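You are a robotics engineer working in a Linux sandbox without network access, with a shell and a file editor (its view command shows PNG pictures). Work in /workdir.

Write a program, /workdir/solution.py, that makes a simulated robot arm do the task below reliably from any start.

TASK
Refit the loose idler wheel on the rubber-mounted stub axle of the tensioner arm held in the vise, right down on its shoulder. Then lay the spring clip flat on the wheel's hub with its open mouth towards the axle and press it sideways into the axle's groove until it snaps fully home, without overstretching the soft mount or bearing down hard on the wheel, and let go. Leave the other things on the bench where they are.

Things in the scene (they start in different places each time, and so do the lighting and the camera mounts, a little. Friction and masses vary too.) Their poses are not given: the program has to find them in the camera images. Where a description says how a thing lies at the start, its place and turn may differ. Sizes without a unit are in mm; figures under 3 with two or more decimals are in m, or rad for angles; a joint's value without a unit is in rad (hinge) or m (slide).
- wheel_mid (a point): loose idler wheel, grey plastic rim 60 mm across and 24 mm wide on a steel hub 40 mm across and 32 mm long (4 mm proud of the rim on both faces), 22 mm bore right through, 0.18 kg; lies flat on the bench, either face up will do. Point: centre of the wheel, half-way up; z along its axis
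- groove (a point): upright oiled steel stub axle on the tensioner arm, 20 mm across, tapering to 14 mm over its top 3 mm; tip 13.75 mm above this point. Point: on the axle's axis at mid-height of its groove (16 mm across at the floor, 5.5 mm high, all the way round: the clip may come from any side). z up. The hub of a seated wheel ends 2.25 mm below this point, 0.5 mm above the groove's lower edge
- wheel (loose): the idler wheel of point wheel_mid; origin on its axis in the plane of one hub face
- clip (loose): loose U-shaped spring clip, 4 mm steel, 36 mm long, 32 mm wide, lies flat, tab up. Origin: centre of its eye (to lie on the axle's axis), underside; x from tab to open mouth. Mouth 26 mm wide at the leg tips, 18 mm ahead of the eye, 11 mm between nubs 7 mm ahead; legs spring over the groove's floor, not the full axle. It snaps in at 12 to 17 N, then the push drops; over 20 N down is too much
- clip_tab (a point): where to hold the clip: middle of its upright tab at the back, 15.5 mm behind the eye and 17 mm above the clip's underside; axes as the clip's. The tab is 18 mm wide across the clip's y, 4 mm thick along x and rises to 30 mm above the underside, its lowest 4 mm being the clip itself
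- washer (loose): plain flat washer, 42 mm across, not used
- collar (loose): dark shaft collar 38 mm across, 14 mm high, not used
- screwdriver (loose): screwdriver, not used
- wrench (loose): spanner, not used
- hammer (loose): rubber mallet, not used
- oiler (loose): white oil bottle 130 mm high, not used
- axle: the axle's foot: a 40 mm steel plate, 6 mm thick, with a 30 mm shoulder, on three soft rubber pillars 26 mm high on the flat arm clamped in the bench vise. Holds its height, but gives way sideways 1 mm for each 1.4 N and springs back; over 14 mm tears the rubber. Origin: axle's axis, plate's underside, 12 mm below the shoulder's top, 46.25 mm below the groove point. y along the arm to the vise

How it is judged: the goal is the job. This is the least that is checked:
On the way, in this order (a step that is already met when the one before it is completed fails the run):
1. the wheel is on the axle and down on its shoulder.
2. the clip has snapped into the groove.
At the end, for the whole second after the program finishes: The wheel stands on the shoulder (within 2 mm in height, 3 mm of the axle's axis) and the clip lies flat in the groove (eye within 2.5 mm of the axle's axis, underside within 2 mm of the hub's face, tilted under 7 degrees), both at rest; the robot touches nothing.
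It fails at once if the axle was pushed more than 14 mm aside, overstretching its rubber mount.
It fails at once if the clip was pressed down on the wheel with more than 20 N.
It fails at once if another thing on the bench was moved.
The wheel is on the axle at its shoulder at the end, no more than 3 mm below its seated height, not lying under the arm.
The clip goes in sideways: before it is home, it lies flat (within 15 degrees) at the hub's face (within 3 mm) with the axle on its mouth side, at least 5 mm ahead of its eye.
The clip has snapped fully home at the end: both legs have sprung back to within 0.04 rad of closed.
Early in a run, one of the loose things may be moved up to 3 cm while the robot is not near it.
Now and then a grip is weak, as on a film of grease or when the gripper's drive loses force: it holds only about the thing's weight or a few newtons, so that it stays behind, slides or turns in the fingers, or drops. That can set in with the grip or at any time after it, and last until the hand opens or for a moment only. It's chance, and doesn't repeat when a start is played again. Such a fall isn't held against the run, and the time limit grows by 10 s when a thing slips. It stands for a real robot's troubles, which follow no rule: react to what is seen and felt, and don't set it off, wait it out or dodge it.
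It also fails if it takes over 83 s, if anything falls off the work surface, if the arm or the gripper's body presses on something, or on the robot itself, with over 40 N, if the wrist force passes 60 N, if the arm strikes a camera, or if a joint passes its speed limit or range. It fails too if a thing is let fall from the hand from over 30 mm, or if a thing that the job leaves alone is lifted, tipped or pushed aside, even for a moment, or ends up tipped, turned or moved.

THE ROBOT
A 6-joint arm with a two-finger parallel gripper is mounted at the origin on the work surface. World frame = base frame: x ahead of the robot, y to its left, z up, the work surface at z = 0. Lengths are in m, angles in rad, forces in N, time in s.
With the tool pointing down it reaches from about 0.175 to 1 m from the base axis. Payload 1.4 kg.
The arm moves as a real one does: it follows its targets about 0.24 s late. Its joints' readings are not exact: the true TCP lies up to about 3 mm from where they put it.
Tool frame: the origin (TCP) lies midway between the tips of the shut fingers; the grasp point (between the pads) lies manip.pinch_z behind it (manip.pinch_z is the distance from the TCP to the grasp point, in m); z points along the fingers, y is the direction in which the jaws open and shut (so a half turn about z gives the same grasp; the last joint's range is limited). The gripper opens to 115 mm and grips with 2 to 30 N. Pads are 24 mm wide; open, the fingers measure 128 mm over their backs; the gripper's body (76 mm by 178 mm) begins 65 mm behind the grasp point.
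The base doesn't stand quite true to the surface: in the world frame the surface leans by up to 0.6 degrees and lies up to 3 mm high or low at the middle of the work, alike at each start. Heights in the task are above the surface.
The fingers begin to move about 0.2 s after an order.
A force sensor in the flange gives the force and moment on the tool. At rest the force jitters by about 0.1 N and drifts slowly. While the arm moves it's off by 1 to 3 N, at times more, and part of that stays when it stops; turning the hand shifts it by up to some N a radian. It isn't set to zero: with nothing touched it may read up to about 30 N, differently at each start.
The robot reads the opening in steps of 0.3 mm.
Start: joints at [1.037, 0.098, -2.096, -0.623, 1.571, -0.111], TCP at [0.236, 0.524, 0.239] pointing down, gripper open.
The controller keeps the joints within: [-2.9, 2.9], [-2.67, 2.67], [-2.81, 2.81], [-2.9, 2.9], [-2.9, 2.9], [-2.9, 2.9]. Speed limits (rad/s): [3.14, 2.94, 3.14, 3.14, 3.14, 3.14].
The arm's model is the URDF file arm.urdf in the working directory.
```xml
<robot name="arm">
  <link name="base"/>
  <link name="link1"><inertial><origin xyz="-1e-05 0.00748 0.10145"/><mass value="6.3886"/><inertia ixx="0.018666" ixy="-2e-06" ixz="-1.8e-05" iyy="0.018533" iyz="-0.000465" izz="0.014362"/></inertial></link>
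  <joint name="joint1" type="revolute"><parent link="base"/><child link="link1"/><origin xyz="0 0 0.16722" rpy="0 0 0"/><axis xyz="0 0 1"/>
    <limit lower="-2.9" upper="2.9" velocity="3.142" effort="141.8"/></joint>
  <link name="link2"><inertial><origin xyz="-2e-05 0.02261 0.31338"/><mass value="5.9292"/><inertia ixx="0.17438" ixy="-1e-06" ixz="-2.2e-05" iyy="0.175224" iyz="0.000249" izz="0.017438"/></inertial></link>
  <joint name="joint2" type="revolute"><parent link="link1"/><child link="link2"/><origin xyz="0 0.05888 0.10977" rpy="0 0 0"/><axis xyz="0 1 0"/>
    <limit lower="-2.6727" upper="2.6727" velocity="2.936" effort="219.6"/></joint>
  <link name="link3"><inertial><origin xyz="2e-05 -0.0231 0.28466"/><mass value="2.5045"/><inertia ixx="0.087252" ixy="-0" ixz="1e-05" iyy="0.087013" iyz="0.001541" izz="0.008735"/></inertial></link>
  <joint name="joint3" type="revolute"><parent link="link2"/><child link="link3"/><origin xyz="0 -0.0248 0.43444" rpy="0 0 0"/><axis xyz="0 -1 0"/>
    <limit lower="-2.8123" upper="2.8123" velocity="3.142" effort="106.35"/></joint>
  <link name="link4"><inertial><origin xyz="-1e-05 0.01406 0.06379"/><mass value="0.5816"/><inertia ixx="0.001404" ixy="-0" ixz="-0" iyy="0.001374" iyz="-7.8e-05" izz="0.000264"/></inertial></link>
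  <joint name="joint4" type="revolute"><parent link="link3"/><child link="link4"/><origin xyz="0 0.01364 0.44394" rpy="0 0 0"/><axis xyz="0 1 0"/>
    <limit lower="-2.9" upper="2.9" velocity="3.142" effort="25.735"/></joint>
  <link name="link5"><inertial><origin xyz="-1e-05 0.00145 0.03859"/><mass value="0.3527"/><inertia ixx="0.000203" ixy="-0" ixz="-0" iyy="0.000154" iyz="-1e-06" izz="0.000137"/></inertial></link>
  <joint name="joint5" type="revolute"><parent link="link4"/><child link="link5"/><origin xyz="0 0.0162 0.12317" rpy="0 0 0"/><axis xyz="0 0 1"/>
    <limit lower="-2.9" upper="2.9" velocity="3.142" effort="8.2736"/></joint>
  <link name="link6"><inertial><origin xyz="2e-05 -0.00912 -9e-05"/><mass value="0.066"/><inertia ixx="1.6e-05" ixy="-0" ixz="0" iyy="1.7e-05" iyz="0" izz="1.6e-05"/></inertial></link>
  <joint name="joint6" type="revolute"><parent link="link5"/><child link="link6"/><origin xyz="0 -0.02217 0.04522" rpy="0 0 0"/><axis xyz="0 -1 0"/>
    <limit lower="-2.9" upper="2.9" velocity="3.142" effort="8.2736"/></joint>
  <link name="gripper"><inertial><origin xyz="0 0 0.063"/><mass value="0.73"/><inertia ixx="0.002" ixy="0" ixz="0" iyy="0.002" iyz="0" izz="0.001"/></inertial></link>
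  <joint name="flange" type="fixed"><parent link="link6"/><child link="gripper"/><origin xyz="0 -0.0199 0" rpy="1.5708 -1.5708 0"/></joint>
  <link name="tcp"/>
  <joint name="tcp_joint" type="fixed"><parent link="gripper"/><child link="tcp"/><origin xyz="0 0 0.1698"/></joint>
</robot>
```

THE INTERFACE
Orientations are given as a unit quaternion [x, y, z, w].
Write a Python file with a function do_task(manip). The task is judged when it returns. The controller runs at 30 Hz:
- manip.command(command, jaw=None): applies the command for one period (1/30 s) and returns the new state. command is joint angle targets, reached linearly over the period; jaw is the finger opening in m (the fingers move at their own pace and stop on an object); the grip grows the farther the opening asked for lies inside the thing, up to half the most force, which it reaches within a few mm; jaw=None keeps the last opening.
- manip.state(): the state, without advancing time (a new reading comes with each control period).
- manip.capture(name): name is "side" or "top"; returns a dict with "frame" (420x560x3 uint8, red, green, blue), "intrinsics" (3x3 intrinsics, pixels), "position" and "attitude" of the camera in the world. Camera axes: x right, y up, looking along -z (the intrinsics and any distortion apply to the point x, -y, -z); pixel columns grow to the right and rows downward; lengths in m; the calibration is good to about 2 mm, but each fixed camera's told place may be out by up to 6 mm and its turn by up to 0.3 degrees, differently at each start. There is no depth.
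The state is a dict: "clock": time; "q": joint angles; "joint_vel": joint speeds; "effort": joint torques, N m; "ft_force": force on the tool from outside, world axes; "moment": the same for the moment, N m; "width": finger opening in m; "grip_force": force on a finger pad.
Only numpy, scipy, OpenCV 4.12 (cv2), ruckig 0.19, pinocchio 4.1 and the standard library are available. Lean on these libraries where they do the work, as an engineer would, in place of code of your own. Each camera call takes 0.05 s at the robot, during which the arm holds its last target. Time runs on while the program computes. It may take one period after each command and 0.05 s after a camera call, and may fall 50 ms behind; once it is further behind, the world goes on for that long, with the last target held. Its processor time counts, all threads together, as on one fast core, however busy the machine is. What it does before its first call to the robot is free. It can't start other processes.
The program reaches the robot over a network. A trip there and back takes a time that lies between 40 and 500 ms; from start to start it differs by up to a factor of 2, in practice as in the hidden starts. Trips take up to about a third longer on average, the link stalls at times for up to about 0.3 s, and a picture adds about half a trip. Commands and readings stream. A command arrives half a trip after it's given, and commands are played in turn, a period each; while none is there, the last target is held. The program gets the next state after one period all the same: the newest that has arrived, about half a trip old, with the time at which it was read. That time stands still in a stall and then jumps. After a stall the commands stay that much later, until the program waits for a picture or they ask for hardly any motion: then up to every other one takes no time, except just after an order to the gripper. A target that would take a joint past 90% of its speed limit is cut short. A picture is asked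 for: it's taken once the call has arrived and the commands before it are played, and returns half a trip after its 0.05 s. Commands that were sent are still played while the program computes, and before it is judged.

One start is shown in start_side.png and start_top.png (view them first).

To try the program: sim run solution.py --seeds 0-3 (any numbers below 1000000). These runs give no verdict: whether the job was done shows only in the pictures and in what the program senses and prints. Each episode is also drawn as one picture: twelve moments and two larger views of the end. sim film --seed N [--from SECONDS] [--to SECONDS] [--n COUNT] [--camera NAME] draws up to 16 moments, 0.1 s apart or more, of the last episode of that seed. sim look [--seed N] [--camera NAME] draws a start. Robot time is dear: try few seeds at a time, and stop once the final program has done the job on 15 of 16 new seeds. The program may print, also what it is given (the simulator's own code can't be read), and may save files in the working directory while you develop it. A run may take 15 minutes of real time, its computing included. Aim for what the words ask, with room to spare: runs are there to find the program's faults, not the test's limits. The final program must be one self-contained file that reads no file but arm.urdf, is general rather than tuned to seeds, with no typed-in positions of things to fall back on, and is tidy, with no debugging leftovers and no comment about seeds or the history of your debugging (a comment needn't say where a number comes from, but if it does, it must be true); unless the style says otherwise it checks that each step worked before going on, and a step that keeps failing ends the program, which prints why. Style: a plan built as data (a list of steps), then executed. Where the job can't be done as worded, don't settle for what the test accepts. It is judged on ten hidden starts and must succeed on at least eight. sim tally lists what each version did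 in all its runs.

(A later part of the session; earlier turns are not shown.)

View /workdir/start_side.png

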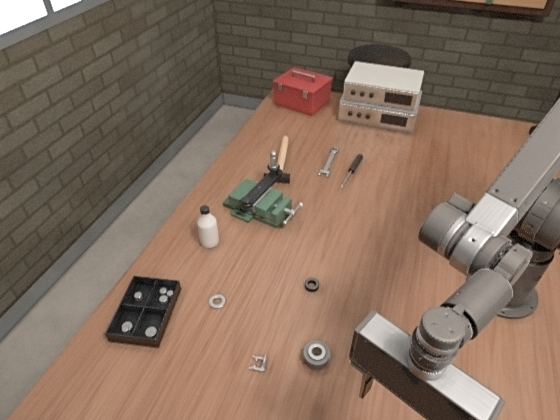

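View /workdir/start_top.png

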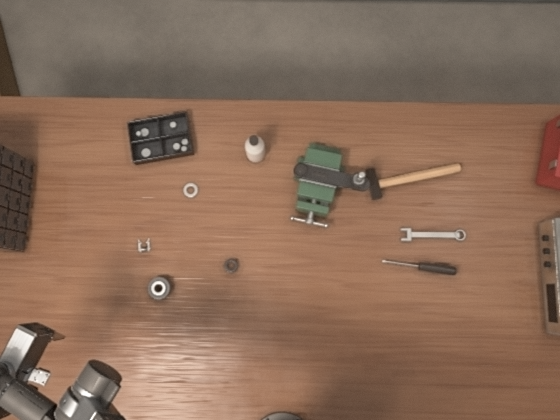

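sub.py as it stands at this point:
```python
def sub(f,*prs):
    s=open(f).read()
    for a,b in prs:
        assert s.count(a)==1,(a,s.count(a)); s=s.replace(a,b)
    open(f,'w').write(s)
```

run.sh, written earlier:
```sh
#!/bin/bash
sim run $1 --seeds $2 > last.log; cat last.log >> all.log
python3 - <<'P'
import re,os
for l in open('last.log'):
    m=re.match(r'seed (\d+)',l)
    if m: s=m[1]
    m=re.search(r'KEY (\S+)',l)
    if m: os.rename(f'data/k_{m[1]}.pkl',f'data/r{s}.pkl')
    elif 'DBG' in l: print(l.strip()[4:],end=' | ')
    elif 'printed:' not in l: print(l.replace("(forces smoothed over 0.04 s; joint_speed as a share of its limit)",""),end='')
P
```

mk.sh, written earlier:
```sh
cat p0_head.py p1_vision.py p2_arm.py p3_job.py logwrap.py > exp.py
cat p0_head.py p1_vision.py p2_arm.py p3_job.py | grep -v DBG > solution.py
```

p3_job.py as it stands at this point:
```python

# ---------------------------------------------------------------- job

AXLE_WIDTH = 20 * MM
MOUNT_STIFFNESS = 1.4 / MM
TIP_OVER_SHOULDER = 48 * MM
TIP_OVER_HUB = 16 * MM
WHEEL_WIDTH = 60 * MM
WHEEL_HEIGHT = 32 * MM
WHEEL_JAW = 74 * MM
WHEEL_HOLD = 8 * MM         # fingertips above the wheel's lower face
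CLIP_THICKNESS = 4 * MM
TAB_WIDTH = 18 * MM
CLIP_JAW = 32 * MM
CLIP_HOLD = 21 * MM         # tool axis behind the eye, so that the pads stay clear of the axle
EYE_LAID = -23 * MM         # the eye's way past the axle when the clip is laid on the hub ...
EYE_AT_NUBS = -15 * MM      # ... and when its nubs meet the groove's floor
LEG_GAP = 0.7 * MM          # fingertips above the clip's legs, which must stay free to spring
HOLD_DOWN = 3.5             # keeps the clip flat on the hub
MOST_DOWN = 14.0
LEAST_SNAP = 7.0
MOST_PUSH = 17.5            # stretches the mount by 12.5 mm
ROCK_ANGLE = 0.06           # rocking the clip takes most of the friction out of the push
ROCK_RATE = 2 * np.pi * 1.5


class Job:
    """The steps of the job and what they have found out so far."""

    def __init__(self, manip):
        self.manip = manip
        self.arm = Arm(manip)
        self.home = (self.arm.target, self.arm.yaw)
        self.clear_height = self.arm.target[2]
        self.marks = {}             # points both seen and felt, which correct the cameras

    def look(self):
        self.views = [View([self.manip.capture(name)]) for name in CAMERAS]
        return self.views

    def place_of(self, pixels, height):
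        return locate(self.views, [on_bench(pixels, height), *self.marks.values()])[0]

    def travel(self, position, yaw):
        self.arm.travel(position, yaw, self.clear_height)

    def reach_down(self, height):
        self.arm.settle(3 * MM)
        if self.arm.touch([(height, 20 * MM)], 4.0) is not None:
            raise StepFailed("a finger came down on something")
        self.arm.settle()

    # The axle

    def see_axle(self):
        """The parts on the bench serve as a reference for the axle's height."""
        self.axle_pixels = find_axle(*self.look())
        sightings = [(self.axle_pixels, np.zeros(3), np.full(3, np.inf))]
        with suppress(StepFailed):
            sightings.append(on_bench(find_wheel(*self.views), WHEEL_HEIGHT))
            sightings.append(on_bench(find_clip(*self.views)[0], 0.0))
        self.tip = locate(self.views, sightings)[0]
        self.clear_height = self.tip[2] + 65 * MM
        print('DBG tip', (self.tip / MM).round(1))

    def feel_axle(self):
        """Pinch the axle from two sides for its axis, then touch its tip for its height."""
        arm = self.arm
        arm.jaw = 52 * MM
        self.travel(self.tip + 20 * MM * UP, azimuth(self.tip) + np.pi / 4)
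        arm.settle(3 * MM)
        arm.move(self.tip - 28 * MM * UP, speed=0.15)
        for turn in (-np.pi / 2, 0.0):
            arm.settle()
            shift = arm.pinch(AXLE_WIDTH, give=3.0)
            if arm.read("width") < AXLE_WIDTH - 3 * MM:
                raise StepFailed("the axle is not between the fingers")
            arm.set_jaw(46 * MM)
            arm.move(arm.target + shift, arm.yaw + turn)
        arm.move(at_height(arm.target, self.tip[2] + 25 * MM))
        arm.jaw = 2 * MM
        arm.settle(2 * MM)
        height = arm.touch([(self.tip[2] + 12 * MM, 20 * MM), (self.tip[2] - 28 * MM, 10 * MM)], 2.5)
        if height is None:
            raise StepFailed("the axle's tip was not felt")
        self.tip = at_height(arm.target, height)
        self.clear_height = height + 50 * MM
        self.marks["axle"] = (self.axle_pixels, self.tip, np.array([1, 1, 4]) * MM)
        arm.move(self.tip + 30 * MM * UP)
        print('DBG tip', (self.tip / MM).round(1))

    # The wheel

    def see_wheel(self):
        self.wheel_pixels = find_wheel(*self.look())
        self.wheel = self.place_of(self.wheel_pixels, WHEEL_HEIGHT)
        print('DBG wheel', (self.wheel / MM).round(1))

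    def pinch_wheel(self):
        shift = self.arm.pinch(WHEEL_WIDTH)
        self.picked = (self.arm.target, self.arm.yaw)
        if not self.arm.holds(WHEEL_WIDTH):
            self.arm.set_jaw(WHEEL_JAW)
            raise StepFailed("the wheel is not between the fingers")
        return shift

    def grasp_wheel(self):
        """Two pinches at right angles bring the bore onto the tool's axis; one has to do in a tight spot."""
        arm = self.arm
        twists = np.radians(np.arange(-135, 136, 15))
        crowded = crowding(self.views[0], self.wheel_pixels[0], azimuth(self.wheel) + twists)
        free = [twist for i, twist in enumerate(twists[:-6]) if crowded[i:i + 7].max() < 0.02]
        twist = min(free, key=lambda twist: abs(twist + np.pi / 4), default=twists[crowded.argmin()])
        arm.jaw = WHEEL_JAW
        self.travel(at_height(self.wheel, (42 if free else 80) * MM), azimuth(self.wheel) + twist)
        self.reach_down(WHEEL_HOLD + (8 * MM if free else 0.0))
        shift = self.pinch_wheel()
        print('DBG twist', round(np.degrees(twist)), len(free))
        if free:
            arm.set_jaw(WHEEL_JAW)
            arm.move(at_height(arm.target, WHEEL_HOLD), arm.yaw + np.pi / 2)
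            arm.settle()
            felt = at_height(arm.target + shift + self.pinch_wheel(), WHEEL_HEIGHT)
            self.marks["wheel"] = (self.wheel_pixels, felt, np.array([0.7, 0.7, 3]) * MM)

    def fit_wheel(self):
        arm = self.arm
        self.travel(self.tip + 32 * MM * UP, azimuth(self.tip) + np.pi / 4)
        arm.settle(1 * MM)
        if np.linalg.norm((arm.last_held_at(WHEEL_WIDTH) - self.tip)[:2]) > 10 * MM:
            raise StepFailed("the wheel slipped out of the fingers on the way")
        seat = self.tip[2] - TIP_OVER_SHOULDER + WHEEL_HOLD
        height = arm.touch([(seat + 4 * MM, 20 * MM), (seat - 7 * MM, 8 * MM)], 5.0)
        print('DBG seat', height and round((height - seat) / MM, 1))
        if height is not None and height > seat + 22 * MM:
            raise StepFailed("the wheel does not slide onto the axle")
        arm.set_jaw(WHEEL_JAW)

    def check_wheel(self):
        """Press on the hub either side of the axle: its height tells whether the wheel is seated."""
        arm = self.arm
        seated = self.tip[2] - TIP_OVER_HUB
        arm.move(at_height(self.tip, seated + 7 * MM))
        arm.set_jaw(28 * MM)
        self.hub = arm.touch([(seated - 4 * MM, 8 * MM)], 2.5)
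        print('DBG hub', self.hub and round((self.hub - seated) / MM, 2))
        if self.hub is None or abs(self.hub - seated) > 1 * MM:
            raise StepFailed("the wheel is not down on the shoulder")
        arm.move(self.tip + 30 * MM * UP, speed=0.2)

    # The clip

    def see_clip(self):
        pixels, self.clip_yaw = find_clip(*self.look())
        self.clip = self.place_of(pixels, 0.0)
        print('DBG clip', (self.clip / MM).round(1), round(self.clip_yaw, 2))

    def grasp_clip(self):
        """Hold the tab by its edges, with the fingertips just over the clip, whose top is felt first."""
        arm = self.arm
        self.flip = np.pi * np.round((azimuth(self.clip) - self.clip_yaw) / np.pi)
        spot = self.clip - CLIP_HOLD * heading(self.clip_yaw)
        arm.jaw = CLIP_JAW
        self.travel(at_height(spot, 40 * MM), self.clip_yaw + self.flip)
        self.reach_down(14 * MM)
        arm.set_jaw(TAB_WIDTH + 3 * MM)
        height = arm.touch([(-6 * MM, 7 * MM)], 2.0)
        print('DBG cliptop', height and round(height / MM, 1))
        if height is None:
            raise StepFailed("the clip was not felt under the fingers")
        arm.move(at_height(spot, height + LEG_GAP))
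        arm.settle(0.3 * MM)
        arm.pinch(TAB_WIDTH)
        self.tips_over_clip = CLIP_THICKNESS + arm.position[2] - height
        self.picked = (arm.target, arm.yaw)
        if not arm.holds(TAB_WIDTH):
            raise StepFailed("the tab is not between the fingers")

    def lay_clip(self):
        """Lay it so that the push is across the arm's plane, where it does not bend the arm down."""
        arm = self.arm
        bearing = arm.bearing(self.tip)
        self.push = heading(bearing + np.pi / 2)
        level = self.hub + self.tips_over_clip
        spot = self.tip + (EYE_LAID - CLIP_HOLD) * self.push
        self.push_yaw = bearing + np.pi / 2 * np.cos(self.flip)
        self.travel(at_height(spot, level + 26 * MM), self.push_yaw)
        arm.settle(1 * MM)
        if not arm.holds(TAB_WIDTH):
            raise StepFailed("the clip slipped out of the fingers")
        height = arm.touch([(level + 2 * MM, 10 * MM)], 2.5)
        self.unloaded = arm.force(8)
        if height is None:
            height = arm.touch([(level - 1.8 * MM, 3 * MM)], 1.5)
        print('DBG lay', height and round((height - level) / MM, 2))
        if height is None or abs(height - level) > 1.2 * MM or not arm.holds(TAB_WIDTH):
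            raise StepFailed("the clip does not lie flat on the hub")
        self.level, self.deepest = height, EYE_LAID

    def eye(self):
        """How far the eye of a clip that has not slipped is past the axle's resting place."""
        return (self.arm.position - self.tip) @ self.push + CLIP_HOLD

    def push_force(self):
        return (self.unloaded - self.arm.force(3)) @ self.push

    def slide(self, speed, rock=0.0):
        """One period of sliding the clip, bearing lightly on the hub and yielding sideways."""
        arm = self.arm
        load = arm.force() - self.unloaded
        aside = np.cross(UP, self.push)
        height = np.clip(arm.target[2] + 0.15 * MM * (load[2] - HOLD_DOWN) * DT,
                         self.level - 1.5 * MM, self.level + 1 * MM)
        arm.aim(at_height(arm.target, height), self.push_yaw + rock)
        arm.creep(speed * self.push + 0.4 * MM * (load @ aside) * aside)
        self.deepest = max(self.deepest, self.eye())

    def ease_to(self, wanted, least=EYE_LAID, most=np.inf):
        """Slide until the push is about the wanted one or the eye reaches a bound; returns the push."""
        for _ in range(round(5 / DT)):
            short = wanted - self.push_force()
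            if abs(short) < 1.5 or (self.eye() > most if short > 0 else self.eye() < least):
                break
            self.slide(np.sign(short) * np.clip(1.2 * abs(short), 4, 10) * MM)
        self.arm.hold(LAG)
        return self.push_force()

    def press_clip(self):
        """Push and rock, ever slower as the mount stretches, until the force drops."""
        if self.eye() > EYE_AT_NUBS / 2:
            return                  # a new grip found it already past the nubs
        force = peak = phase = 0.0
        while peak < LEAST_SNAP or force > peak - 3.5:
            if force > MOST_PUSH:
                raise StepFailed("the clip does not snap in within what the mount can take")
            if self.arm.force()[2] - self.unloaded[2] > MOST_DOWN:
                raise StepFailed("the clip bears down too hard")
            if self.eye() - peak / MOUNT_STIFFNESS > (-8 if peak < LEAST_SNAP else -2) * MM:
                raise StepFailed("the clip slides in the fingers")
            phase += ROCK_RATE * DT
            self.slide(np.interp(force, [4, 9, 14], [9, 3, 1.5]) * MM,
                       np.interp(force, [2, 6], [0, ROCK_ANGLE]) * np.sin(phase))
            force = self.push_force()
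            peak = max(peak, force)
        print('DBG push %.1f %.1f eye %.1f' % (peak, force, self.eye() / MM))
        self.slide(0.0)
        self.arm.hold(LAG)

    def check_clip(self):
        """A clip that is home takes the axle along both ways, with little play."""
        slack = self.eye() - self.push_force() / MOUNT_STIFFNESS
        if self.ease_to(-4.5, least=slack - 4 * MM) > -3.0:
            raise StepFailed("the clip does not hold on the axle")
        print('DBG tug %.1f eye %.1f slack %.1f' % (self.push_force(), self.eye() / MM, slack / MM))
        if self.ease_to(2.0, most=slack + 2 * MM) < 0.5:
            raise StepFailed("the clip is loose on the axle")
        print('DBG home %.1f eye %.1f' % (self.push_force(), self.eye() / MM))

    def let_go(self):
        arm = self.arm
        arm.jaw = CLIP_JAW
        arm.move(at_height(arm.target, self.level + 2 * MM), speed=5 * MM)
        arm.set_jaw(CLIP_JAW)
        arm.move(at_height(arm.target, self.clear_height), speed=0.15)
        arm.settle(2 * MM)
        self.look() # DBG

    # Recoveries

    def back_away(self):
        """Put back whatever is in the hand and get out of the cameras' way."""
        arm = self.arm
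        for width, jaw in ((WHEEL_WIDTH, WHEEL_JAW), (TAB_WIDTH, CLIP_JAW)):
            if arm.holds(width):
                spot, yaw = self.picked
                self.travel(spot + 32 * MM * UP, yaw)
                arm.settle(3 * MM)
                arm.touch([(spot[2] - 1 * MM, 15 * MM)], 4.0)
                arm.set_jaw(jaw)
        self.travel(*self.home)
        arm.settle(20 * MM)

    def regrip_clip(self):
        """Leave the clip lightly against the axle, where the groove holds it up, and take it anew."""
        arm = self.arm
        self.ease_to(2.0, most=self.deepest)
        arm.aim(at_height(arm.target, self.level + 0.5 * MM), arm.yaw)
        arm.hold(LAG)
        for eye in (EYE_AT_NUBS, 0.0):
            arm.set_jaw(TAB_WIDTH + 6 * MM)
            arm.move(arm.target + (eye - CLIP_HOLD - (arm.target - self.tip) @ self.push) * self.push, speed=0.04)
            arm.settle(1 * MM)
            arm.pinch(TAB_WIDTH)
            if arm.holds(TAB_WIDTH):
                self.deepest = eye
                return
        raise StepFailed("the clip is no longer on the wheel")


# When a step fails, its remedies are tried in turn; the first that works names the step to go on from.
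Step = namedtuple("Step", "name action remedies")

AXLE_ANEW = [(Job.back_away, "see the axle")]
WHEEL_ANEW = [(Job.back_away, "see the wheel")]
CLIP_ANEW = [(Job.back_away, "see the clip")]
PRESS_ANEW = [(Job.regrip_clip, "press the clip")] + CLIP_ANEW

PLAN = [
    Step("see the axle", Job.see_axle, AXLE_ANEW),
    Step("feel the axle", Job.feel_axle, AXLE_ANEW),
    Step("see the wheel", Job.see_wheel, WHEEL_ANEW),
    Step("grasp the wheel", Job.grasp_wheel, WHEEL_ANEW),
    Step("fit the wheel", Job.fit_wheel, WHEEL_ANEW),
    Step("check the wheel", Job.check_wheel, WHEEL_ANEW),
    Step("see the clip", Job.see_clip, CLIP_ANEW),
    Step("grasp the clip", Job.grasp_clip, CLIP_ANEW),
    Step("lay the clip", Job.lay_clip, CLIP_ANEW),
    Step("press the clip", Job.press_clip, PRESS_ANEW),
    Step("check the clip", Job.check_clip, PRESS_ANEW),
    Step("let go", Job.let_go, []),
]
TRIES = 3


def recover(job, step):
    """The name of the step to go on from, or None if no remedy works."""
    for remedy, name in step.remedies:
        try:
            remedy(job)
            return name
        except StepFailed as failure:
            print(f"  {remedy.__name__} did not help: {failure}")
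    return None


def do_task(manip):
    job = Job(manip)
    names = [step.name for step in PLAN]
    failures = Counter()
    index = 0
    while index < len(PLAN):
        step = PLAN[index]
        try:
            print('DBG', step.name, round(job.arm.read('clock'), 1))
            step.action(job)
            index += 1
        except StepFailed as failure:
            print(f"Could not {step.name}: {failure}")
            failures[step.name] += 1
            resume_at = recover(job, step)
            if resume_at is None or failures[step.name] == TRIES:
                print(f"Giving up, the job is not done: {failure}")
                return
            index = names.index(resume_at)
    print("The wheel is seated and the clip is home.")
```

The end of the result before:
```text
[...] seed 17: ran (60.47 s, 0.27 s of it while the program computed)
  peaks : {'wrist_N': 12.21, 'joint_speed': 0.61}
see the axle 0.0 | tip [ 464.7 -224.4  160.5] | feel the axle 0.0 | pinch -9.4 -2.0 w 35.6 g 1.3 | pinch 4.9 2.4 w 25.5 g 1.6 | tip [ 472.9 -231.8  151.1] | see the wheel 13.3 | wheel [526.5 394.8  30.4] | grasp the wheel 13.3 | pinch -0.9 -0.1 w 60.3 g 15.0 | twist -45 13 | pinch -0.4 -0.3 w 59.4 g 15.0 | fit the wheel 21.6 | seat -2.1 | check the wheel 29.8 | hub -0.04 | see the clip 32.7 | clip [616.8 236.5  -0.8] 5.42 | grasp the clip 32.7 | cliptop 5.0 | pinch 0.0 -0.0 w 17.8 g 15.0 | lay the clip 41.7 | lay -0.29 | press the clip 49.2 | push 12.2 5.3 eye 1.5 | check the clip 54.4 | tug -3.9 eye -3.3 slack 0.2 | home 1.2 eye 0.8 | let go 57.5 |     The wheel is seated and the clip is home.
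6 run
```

```bash
cd /workdir; ls data/k_* data/r14.pkl; for f in data/k_*; do mv $f data/r14.pkl; done; python3 plot.py 14 36 54; sim film --seed 14 --from 38 --to 47 --n 4 --camera side
```

```text
data/r14.pkl
picture: /workdir/pics/part_1_14.png
ls: cannot access 'data/k_*': No such file or directory
mv: cannot stat 'data/k_*': No such file or directory
```

View /workdir/a.png

```bash
cd /workdir; python3 plot.py 14 42 48 b.png; python3 -c "
import cv2;im=cv2.imread('pics/part_1_14.png');print(im.shape)"
```

View /workdir/pics/part_1_14.png

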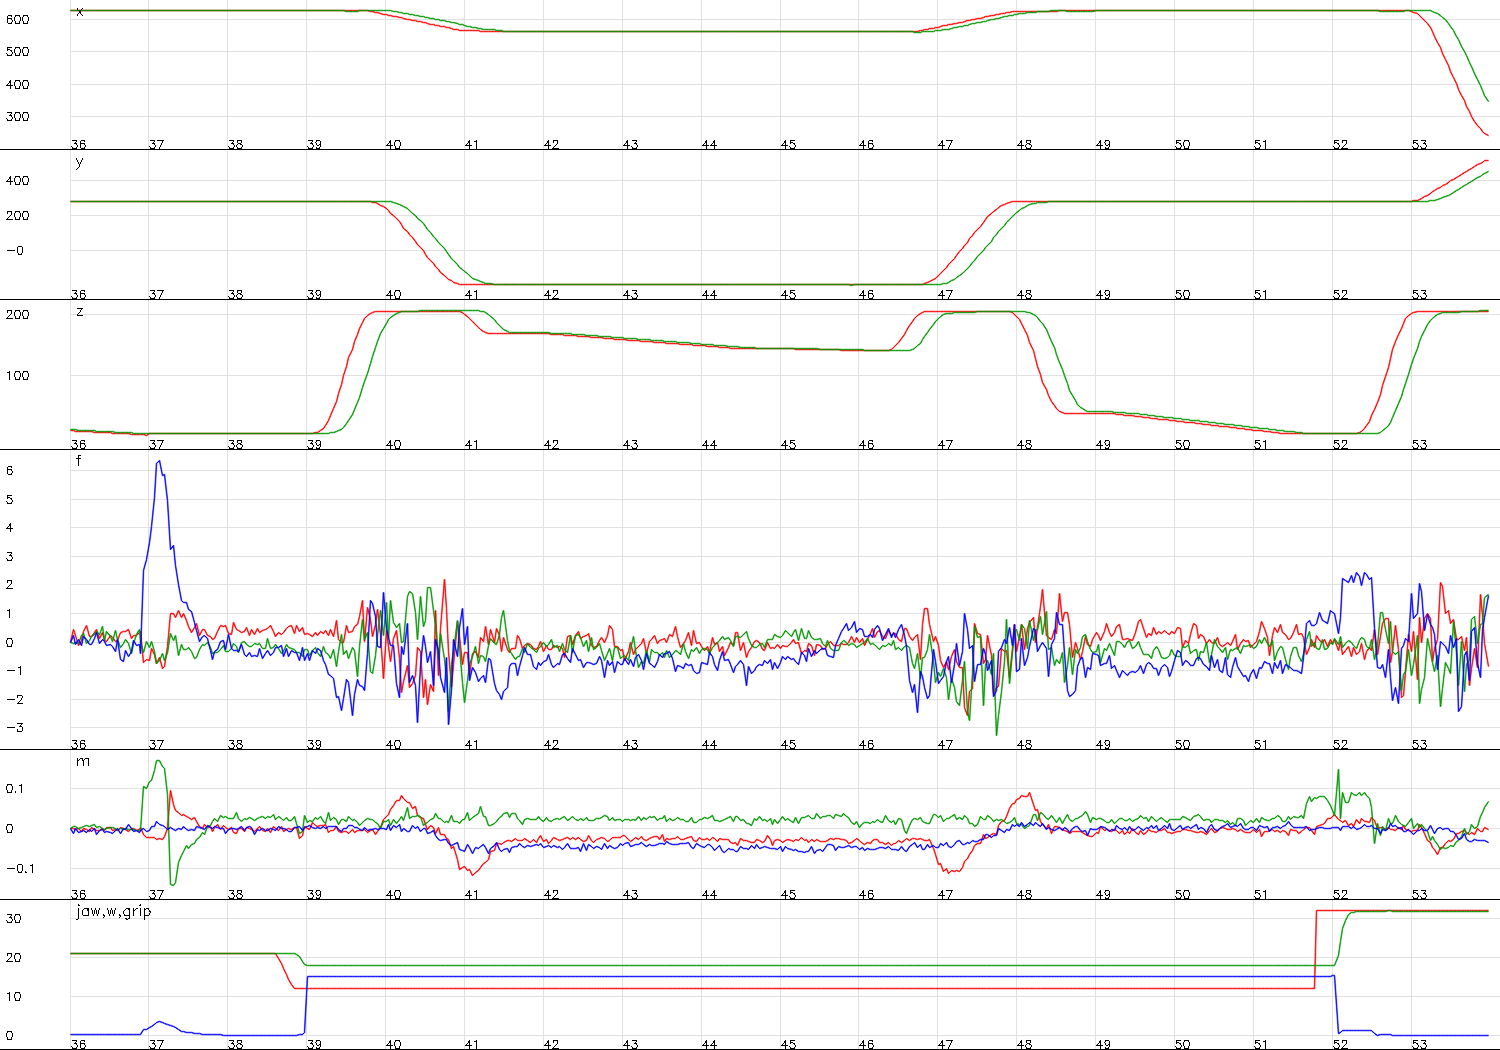

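```text
(900, 1200, 3)
```

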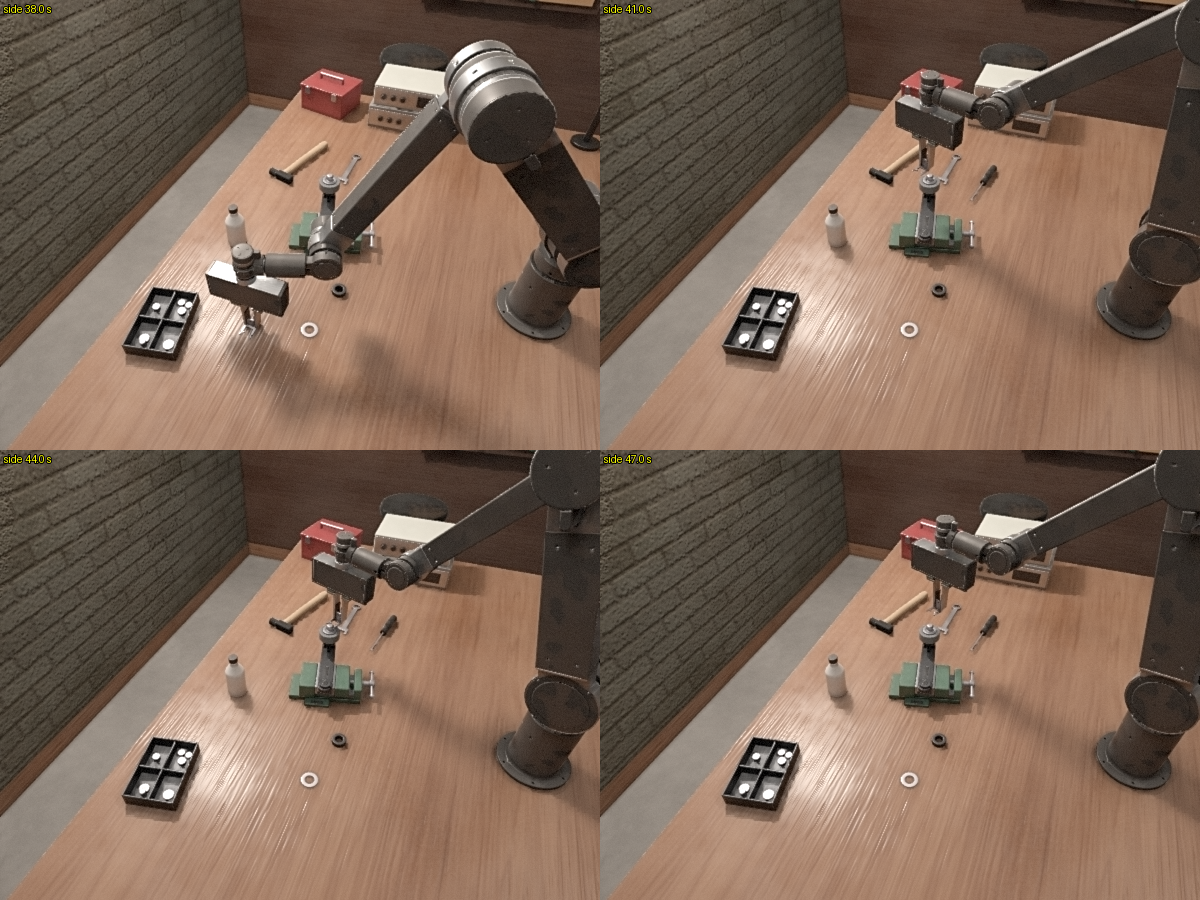

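```bash
cd /workdir; python3 plot.py 14 60 93; cp data/r14.pkl data/r914.pkl; ./run.sh exp.py 14 | sed 's/.*see the clip/see/'
```

View /workdir/a.png

```text
seed 14: ran (56.35 s, 0.43 s of it while the program computed)
  peaks : {'wrist_N': 11.91, 'joint_speed': 0.6}
see 30.4 | clip [6.287e+02 3.008e+02 4.000e-01] 1.56 | grasp the clip 30.4 | cliptop 5.4 | pinch 0.0 0.1 w 17.8 g 15.0 | lay the clip 39.2 | lay -0.39 | press the clip 45.9 | push 11.7 5.0 eye -0.9 | check the clip 50.7 | tug -4.9 eye -5.5 slack -1.6 | home 2.4 eye 0.1 | let go 53.4 |     The wheel is seated and the clip is home.
seed 14 drawn, picture: /workdir/pics/film_80_14.png
1 run
```

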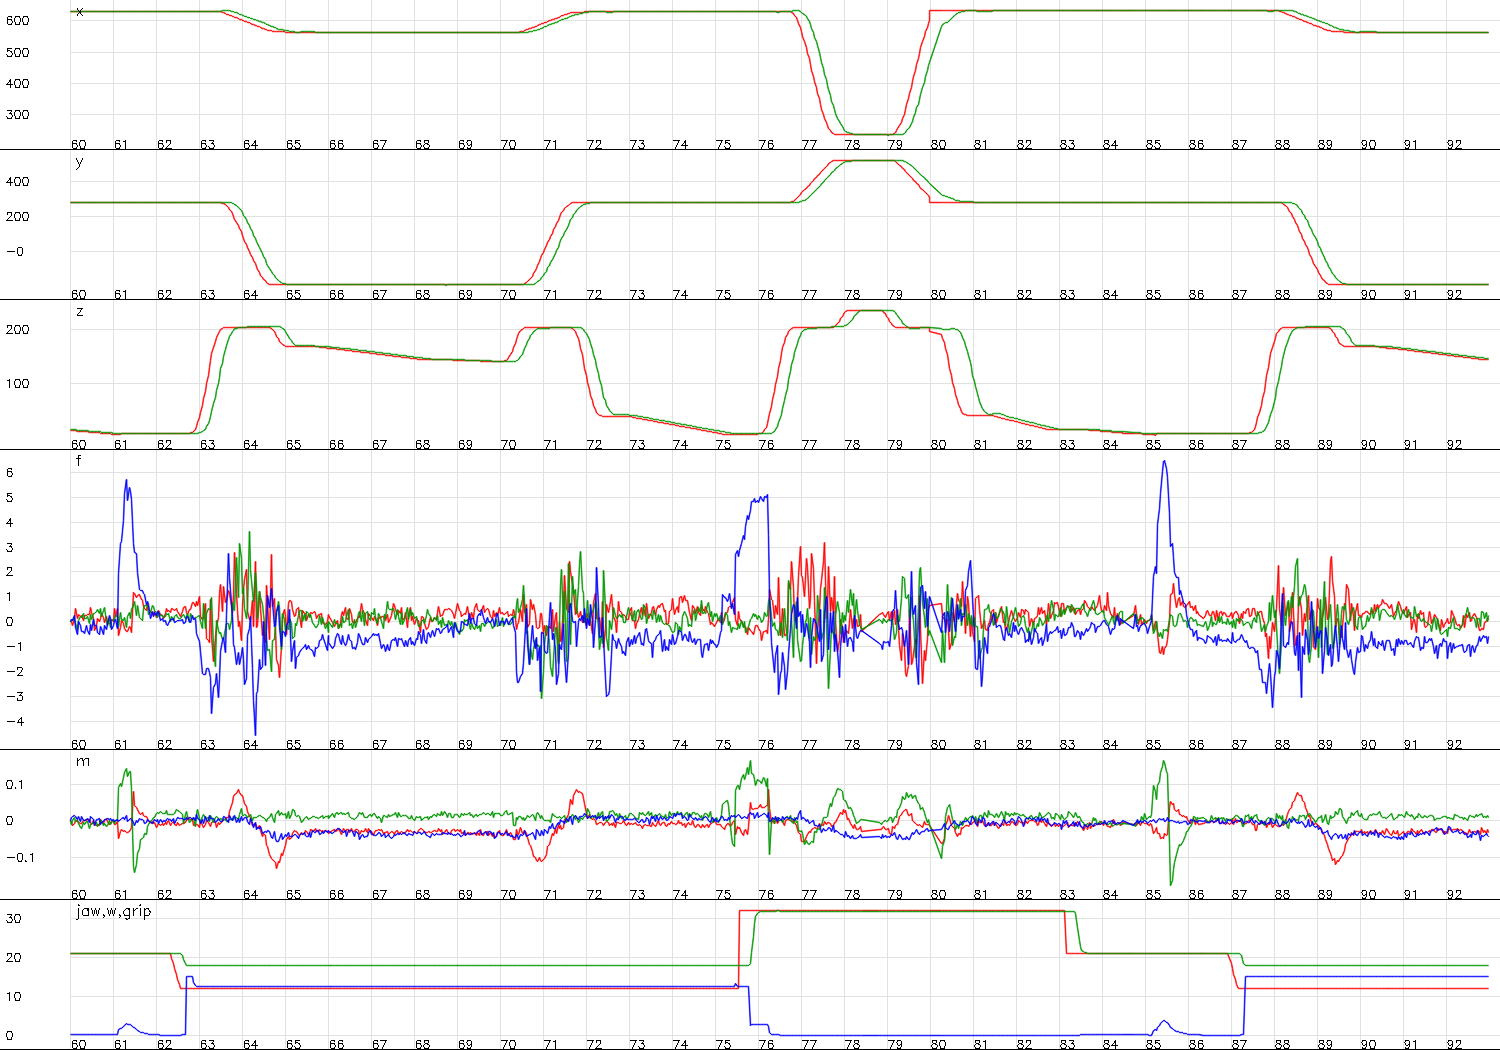

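```bash
cd /workdir; python3 - <<'E'
from sub import sub
sub('p3_job.py',
("    def reach_down(",'''    def carry(self, position, yaw, width):
        self.arm.move(at_height(self.arm.target, self.clear_height), blend=20 * MM)
        if not self.arm.holds(width):
            raise StepFailed("it slipped out of the fingers when lifted")
        self.travel(position, yaw)

    def reach_down('''),
("self.travel(self.tip + 32 * MM * UP, azimuth(self.tip) + np.pi / 4)","self.carry(self.tip + 32 * MM * UP, azimuth(self.tip) + np.pi / 4, WHEEL_WIDTH)"),
("self.travel(at_height(spot, level + 26 * MM), self.push_yaw)","self.carry(at_height(spot, level + 26 * MM), self.push_yaw, TAB_WIDTH)"),
("""            height = arm.touch([(level - 1.8 * MM, 3 * MM)], 1.5)
""","""            height = arm.touch([(level - 0.9 * MM, 3 * MM)], 1.2)
"""),
("""        if height is None or abs(height - level) > 1.2 * MM or""","""        if height is None:          # a loose clip gives way unfelt; the press shows if it needs a new grip
            height = level - 0.3 * MM
        if height > level + 1.2 * MM or"""),
("self.level - 1.5 * MM, self.level + 1 * MM)","self.level - np.interp(-load @ self.push, [0, 12], [0.1, 1.5]) * MM, self.level + 1 * MM)"),
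("""        arm.aim(at_height(arm.target, self.level + 0.5 * MM), arm.yaw)
        arm.hold(LAG)
""","""        arm.aim(at_height(arm.target, self.level + 0.3 * MM), self.push_yaw)
"""))
E
cat > inj.py <<'E'

_cmd=_M.command
_mod=pin.buildModelFromUrdf('arm.urdf');_dat=_mod.createData()
def _c(s,q,jaw=None):
    pin.framesForwardKinematics(_mod,_dat,np.array(q));p=_dat.oMf[_mod.getFrameId('tcp')].translation
    st=s.__dict__.setdefault('st',{'clip':0,'wheel':0}); last=s.log[-1][2] if s.log else None
    if last is not None:
        if abs(jaw-.012)<1e-4 and last['grip_force']>10 and p[2]>.15: s.f0=last['ft_force']
        if st['clip']==0 and abs(jaw-.012)<1e-4 and last['grip_force']>10 and CLIP(p,np.linalg.norm((last['ft_force']-getattr(s,'f0',last['ft_force']))[:2])): st['clip']=1;print('INJECT clip')
        if st['wheel']==0 and abs(jaw-.054)<1e-4 and last['grip_force']>10 and WHEEL(p): st['wheel']=1;print('INJECT wheel')
    if st['clip']==1:
        if jaw>.019: st['clip']=2
        else: jaw=CJ if last['width']>.016 and st.setdefault('n',0)<CN else jaw; st['n']=st.get('n',0)+1
    if st['wheel']==1:
        st['m']=st.get('m',0)+1
        if st['m']>9: st['wheel']=2
        else: jaw=.062
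    return _cmd(s,q,jaw)
_M.command=_c
E
sh mk.sh
t(){ (cat exp.py inj.py; echo "$2") > exp2.py; ./run.sh exp2.py $1 | sed 's/.*grasp the wheel 1[0-9]\.[0-9]//' | grep -v drawn; }
t 18 "CLIP=lambda p,f:p[2]>.1; CJ=.0177; CN=1e9; WHEEL=lambda p:p[2]>.0085"
t 19 "CLIP=lambda p,f:p[2]>.1 and f>9; CJ=.0177; CN=1e9; WHEEL=lambda p:p[1]<.02 and p[2]<.165"
t 20 "CLIP=lambda p,f:p[2]>.06; CJ=.020; CN=8; WHEEL=lambda p:p[2]>.06"
```

```text
seed 18: ran (22.47 s, 0.41 s of it while the program computed)
  peaks : {'wrist_N': 12.7, 'joint_speed': 0.6}
 |     INJECT wheel
pinch 2.4 0.3 w 58.5 g 15.2 | twist -45 13 | pinch 3.8 -0.1 w 60.6 g 15.0 | fit the wheel 20.4 |     Could not fit the wheel: [0. 0. 0.] is out of reach
      back_away did not help: [0. 0. 0.] is out of reach
    Giving up, the job is not done: [0. 0. 0.] is out of reach
1 run
seed 19: ran (22.54 s, 0.46 s of it while the program computed)
  peaks : {'wrist_N': 11.37, 'joint_speed': 0.6}
 | pinch 1.4 -0.4 w 60.3 g 15.0 | twist -45 13 | pinch -1.4 0.2 w 58.3 g 15.0 | fit the wheel 20.5 |     Could not fit the wheel: [0. 0. 0.] is out of reach
      back_away did not help: [0. 0. 0.] is out of reach
    Giving up, the job is not done: [0. 0. 0.] is out of reach
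1 run
seed 20: ran (23.11 s, 0.2 s of it while the program computed)
  peaks : {'wrist_N': 9.83, 'joint_speed': 0.6}
 | pinch 0.4 -0.2 w 58.5 g 15.0 | twist -45 13 | pinch -0.5 -0.1 w 60.6 g 15.0 | fit the wheel 21.1 |     INJECT wheel
    Could not fit the wheel: [0. 0. 0.] is out of reach
      back_away did not help: [0. 0. 0.] is out of reach
    Giving up, the job is not done: [0. 0. 0.] is out of reach
1 run
```

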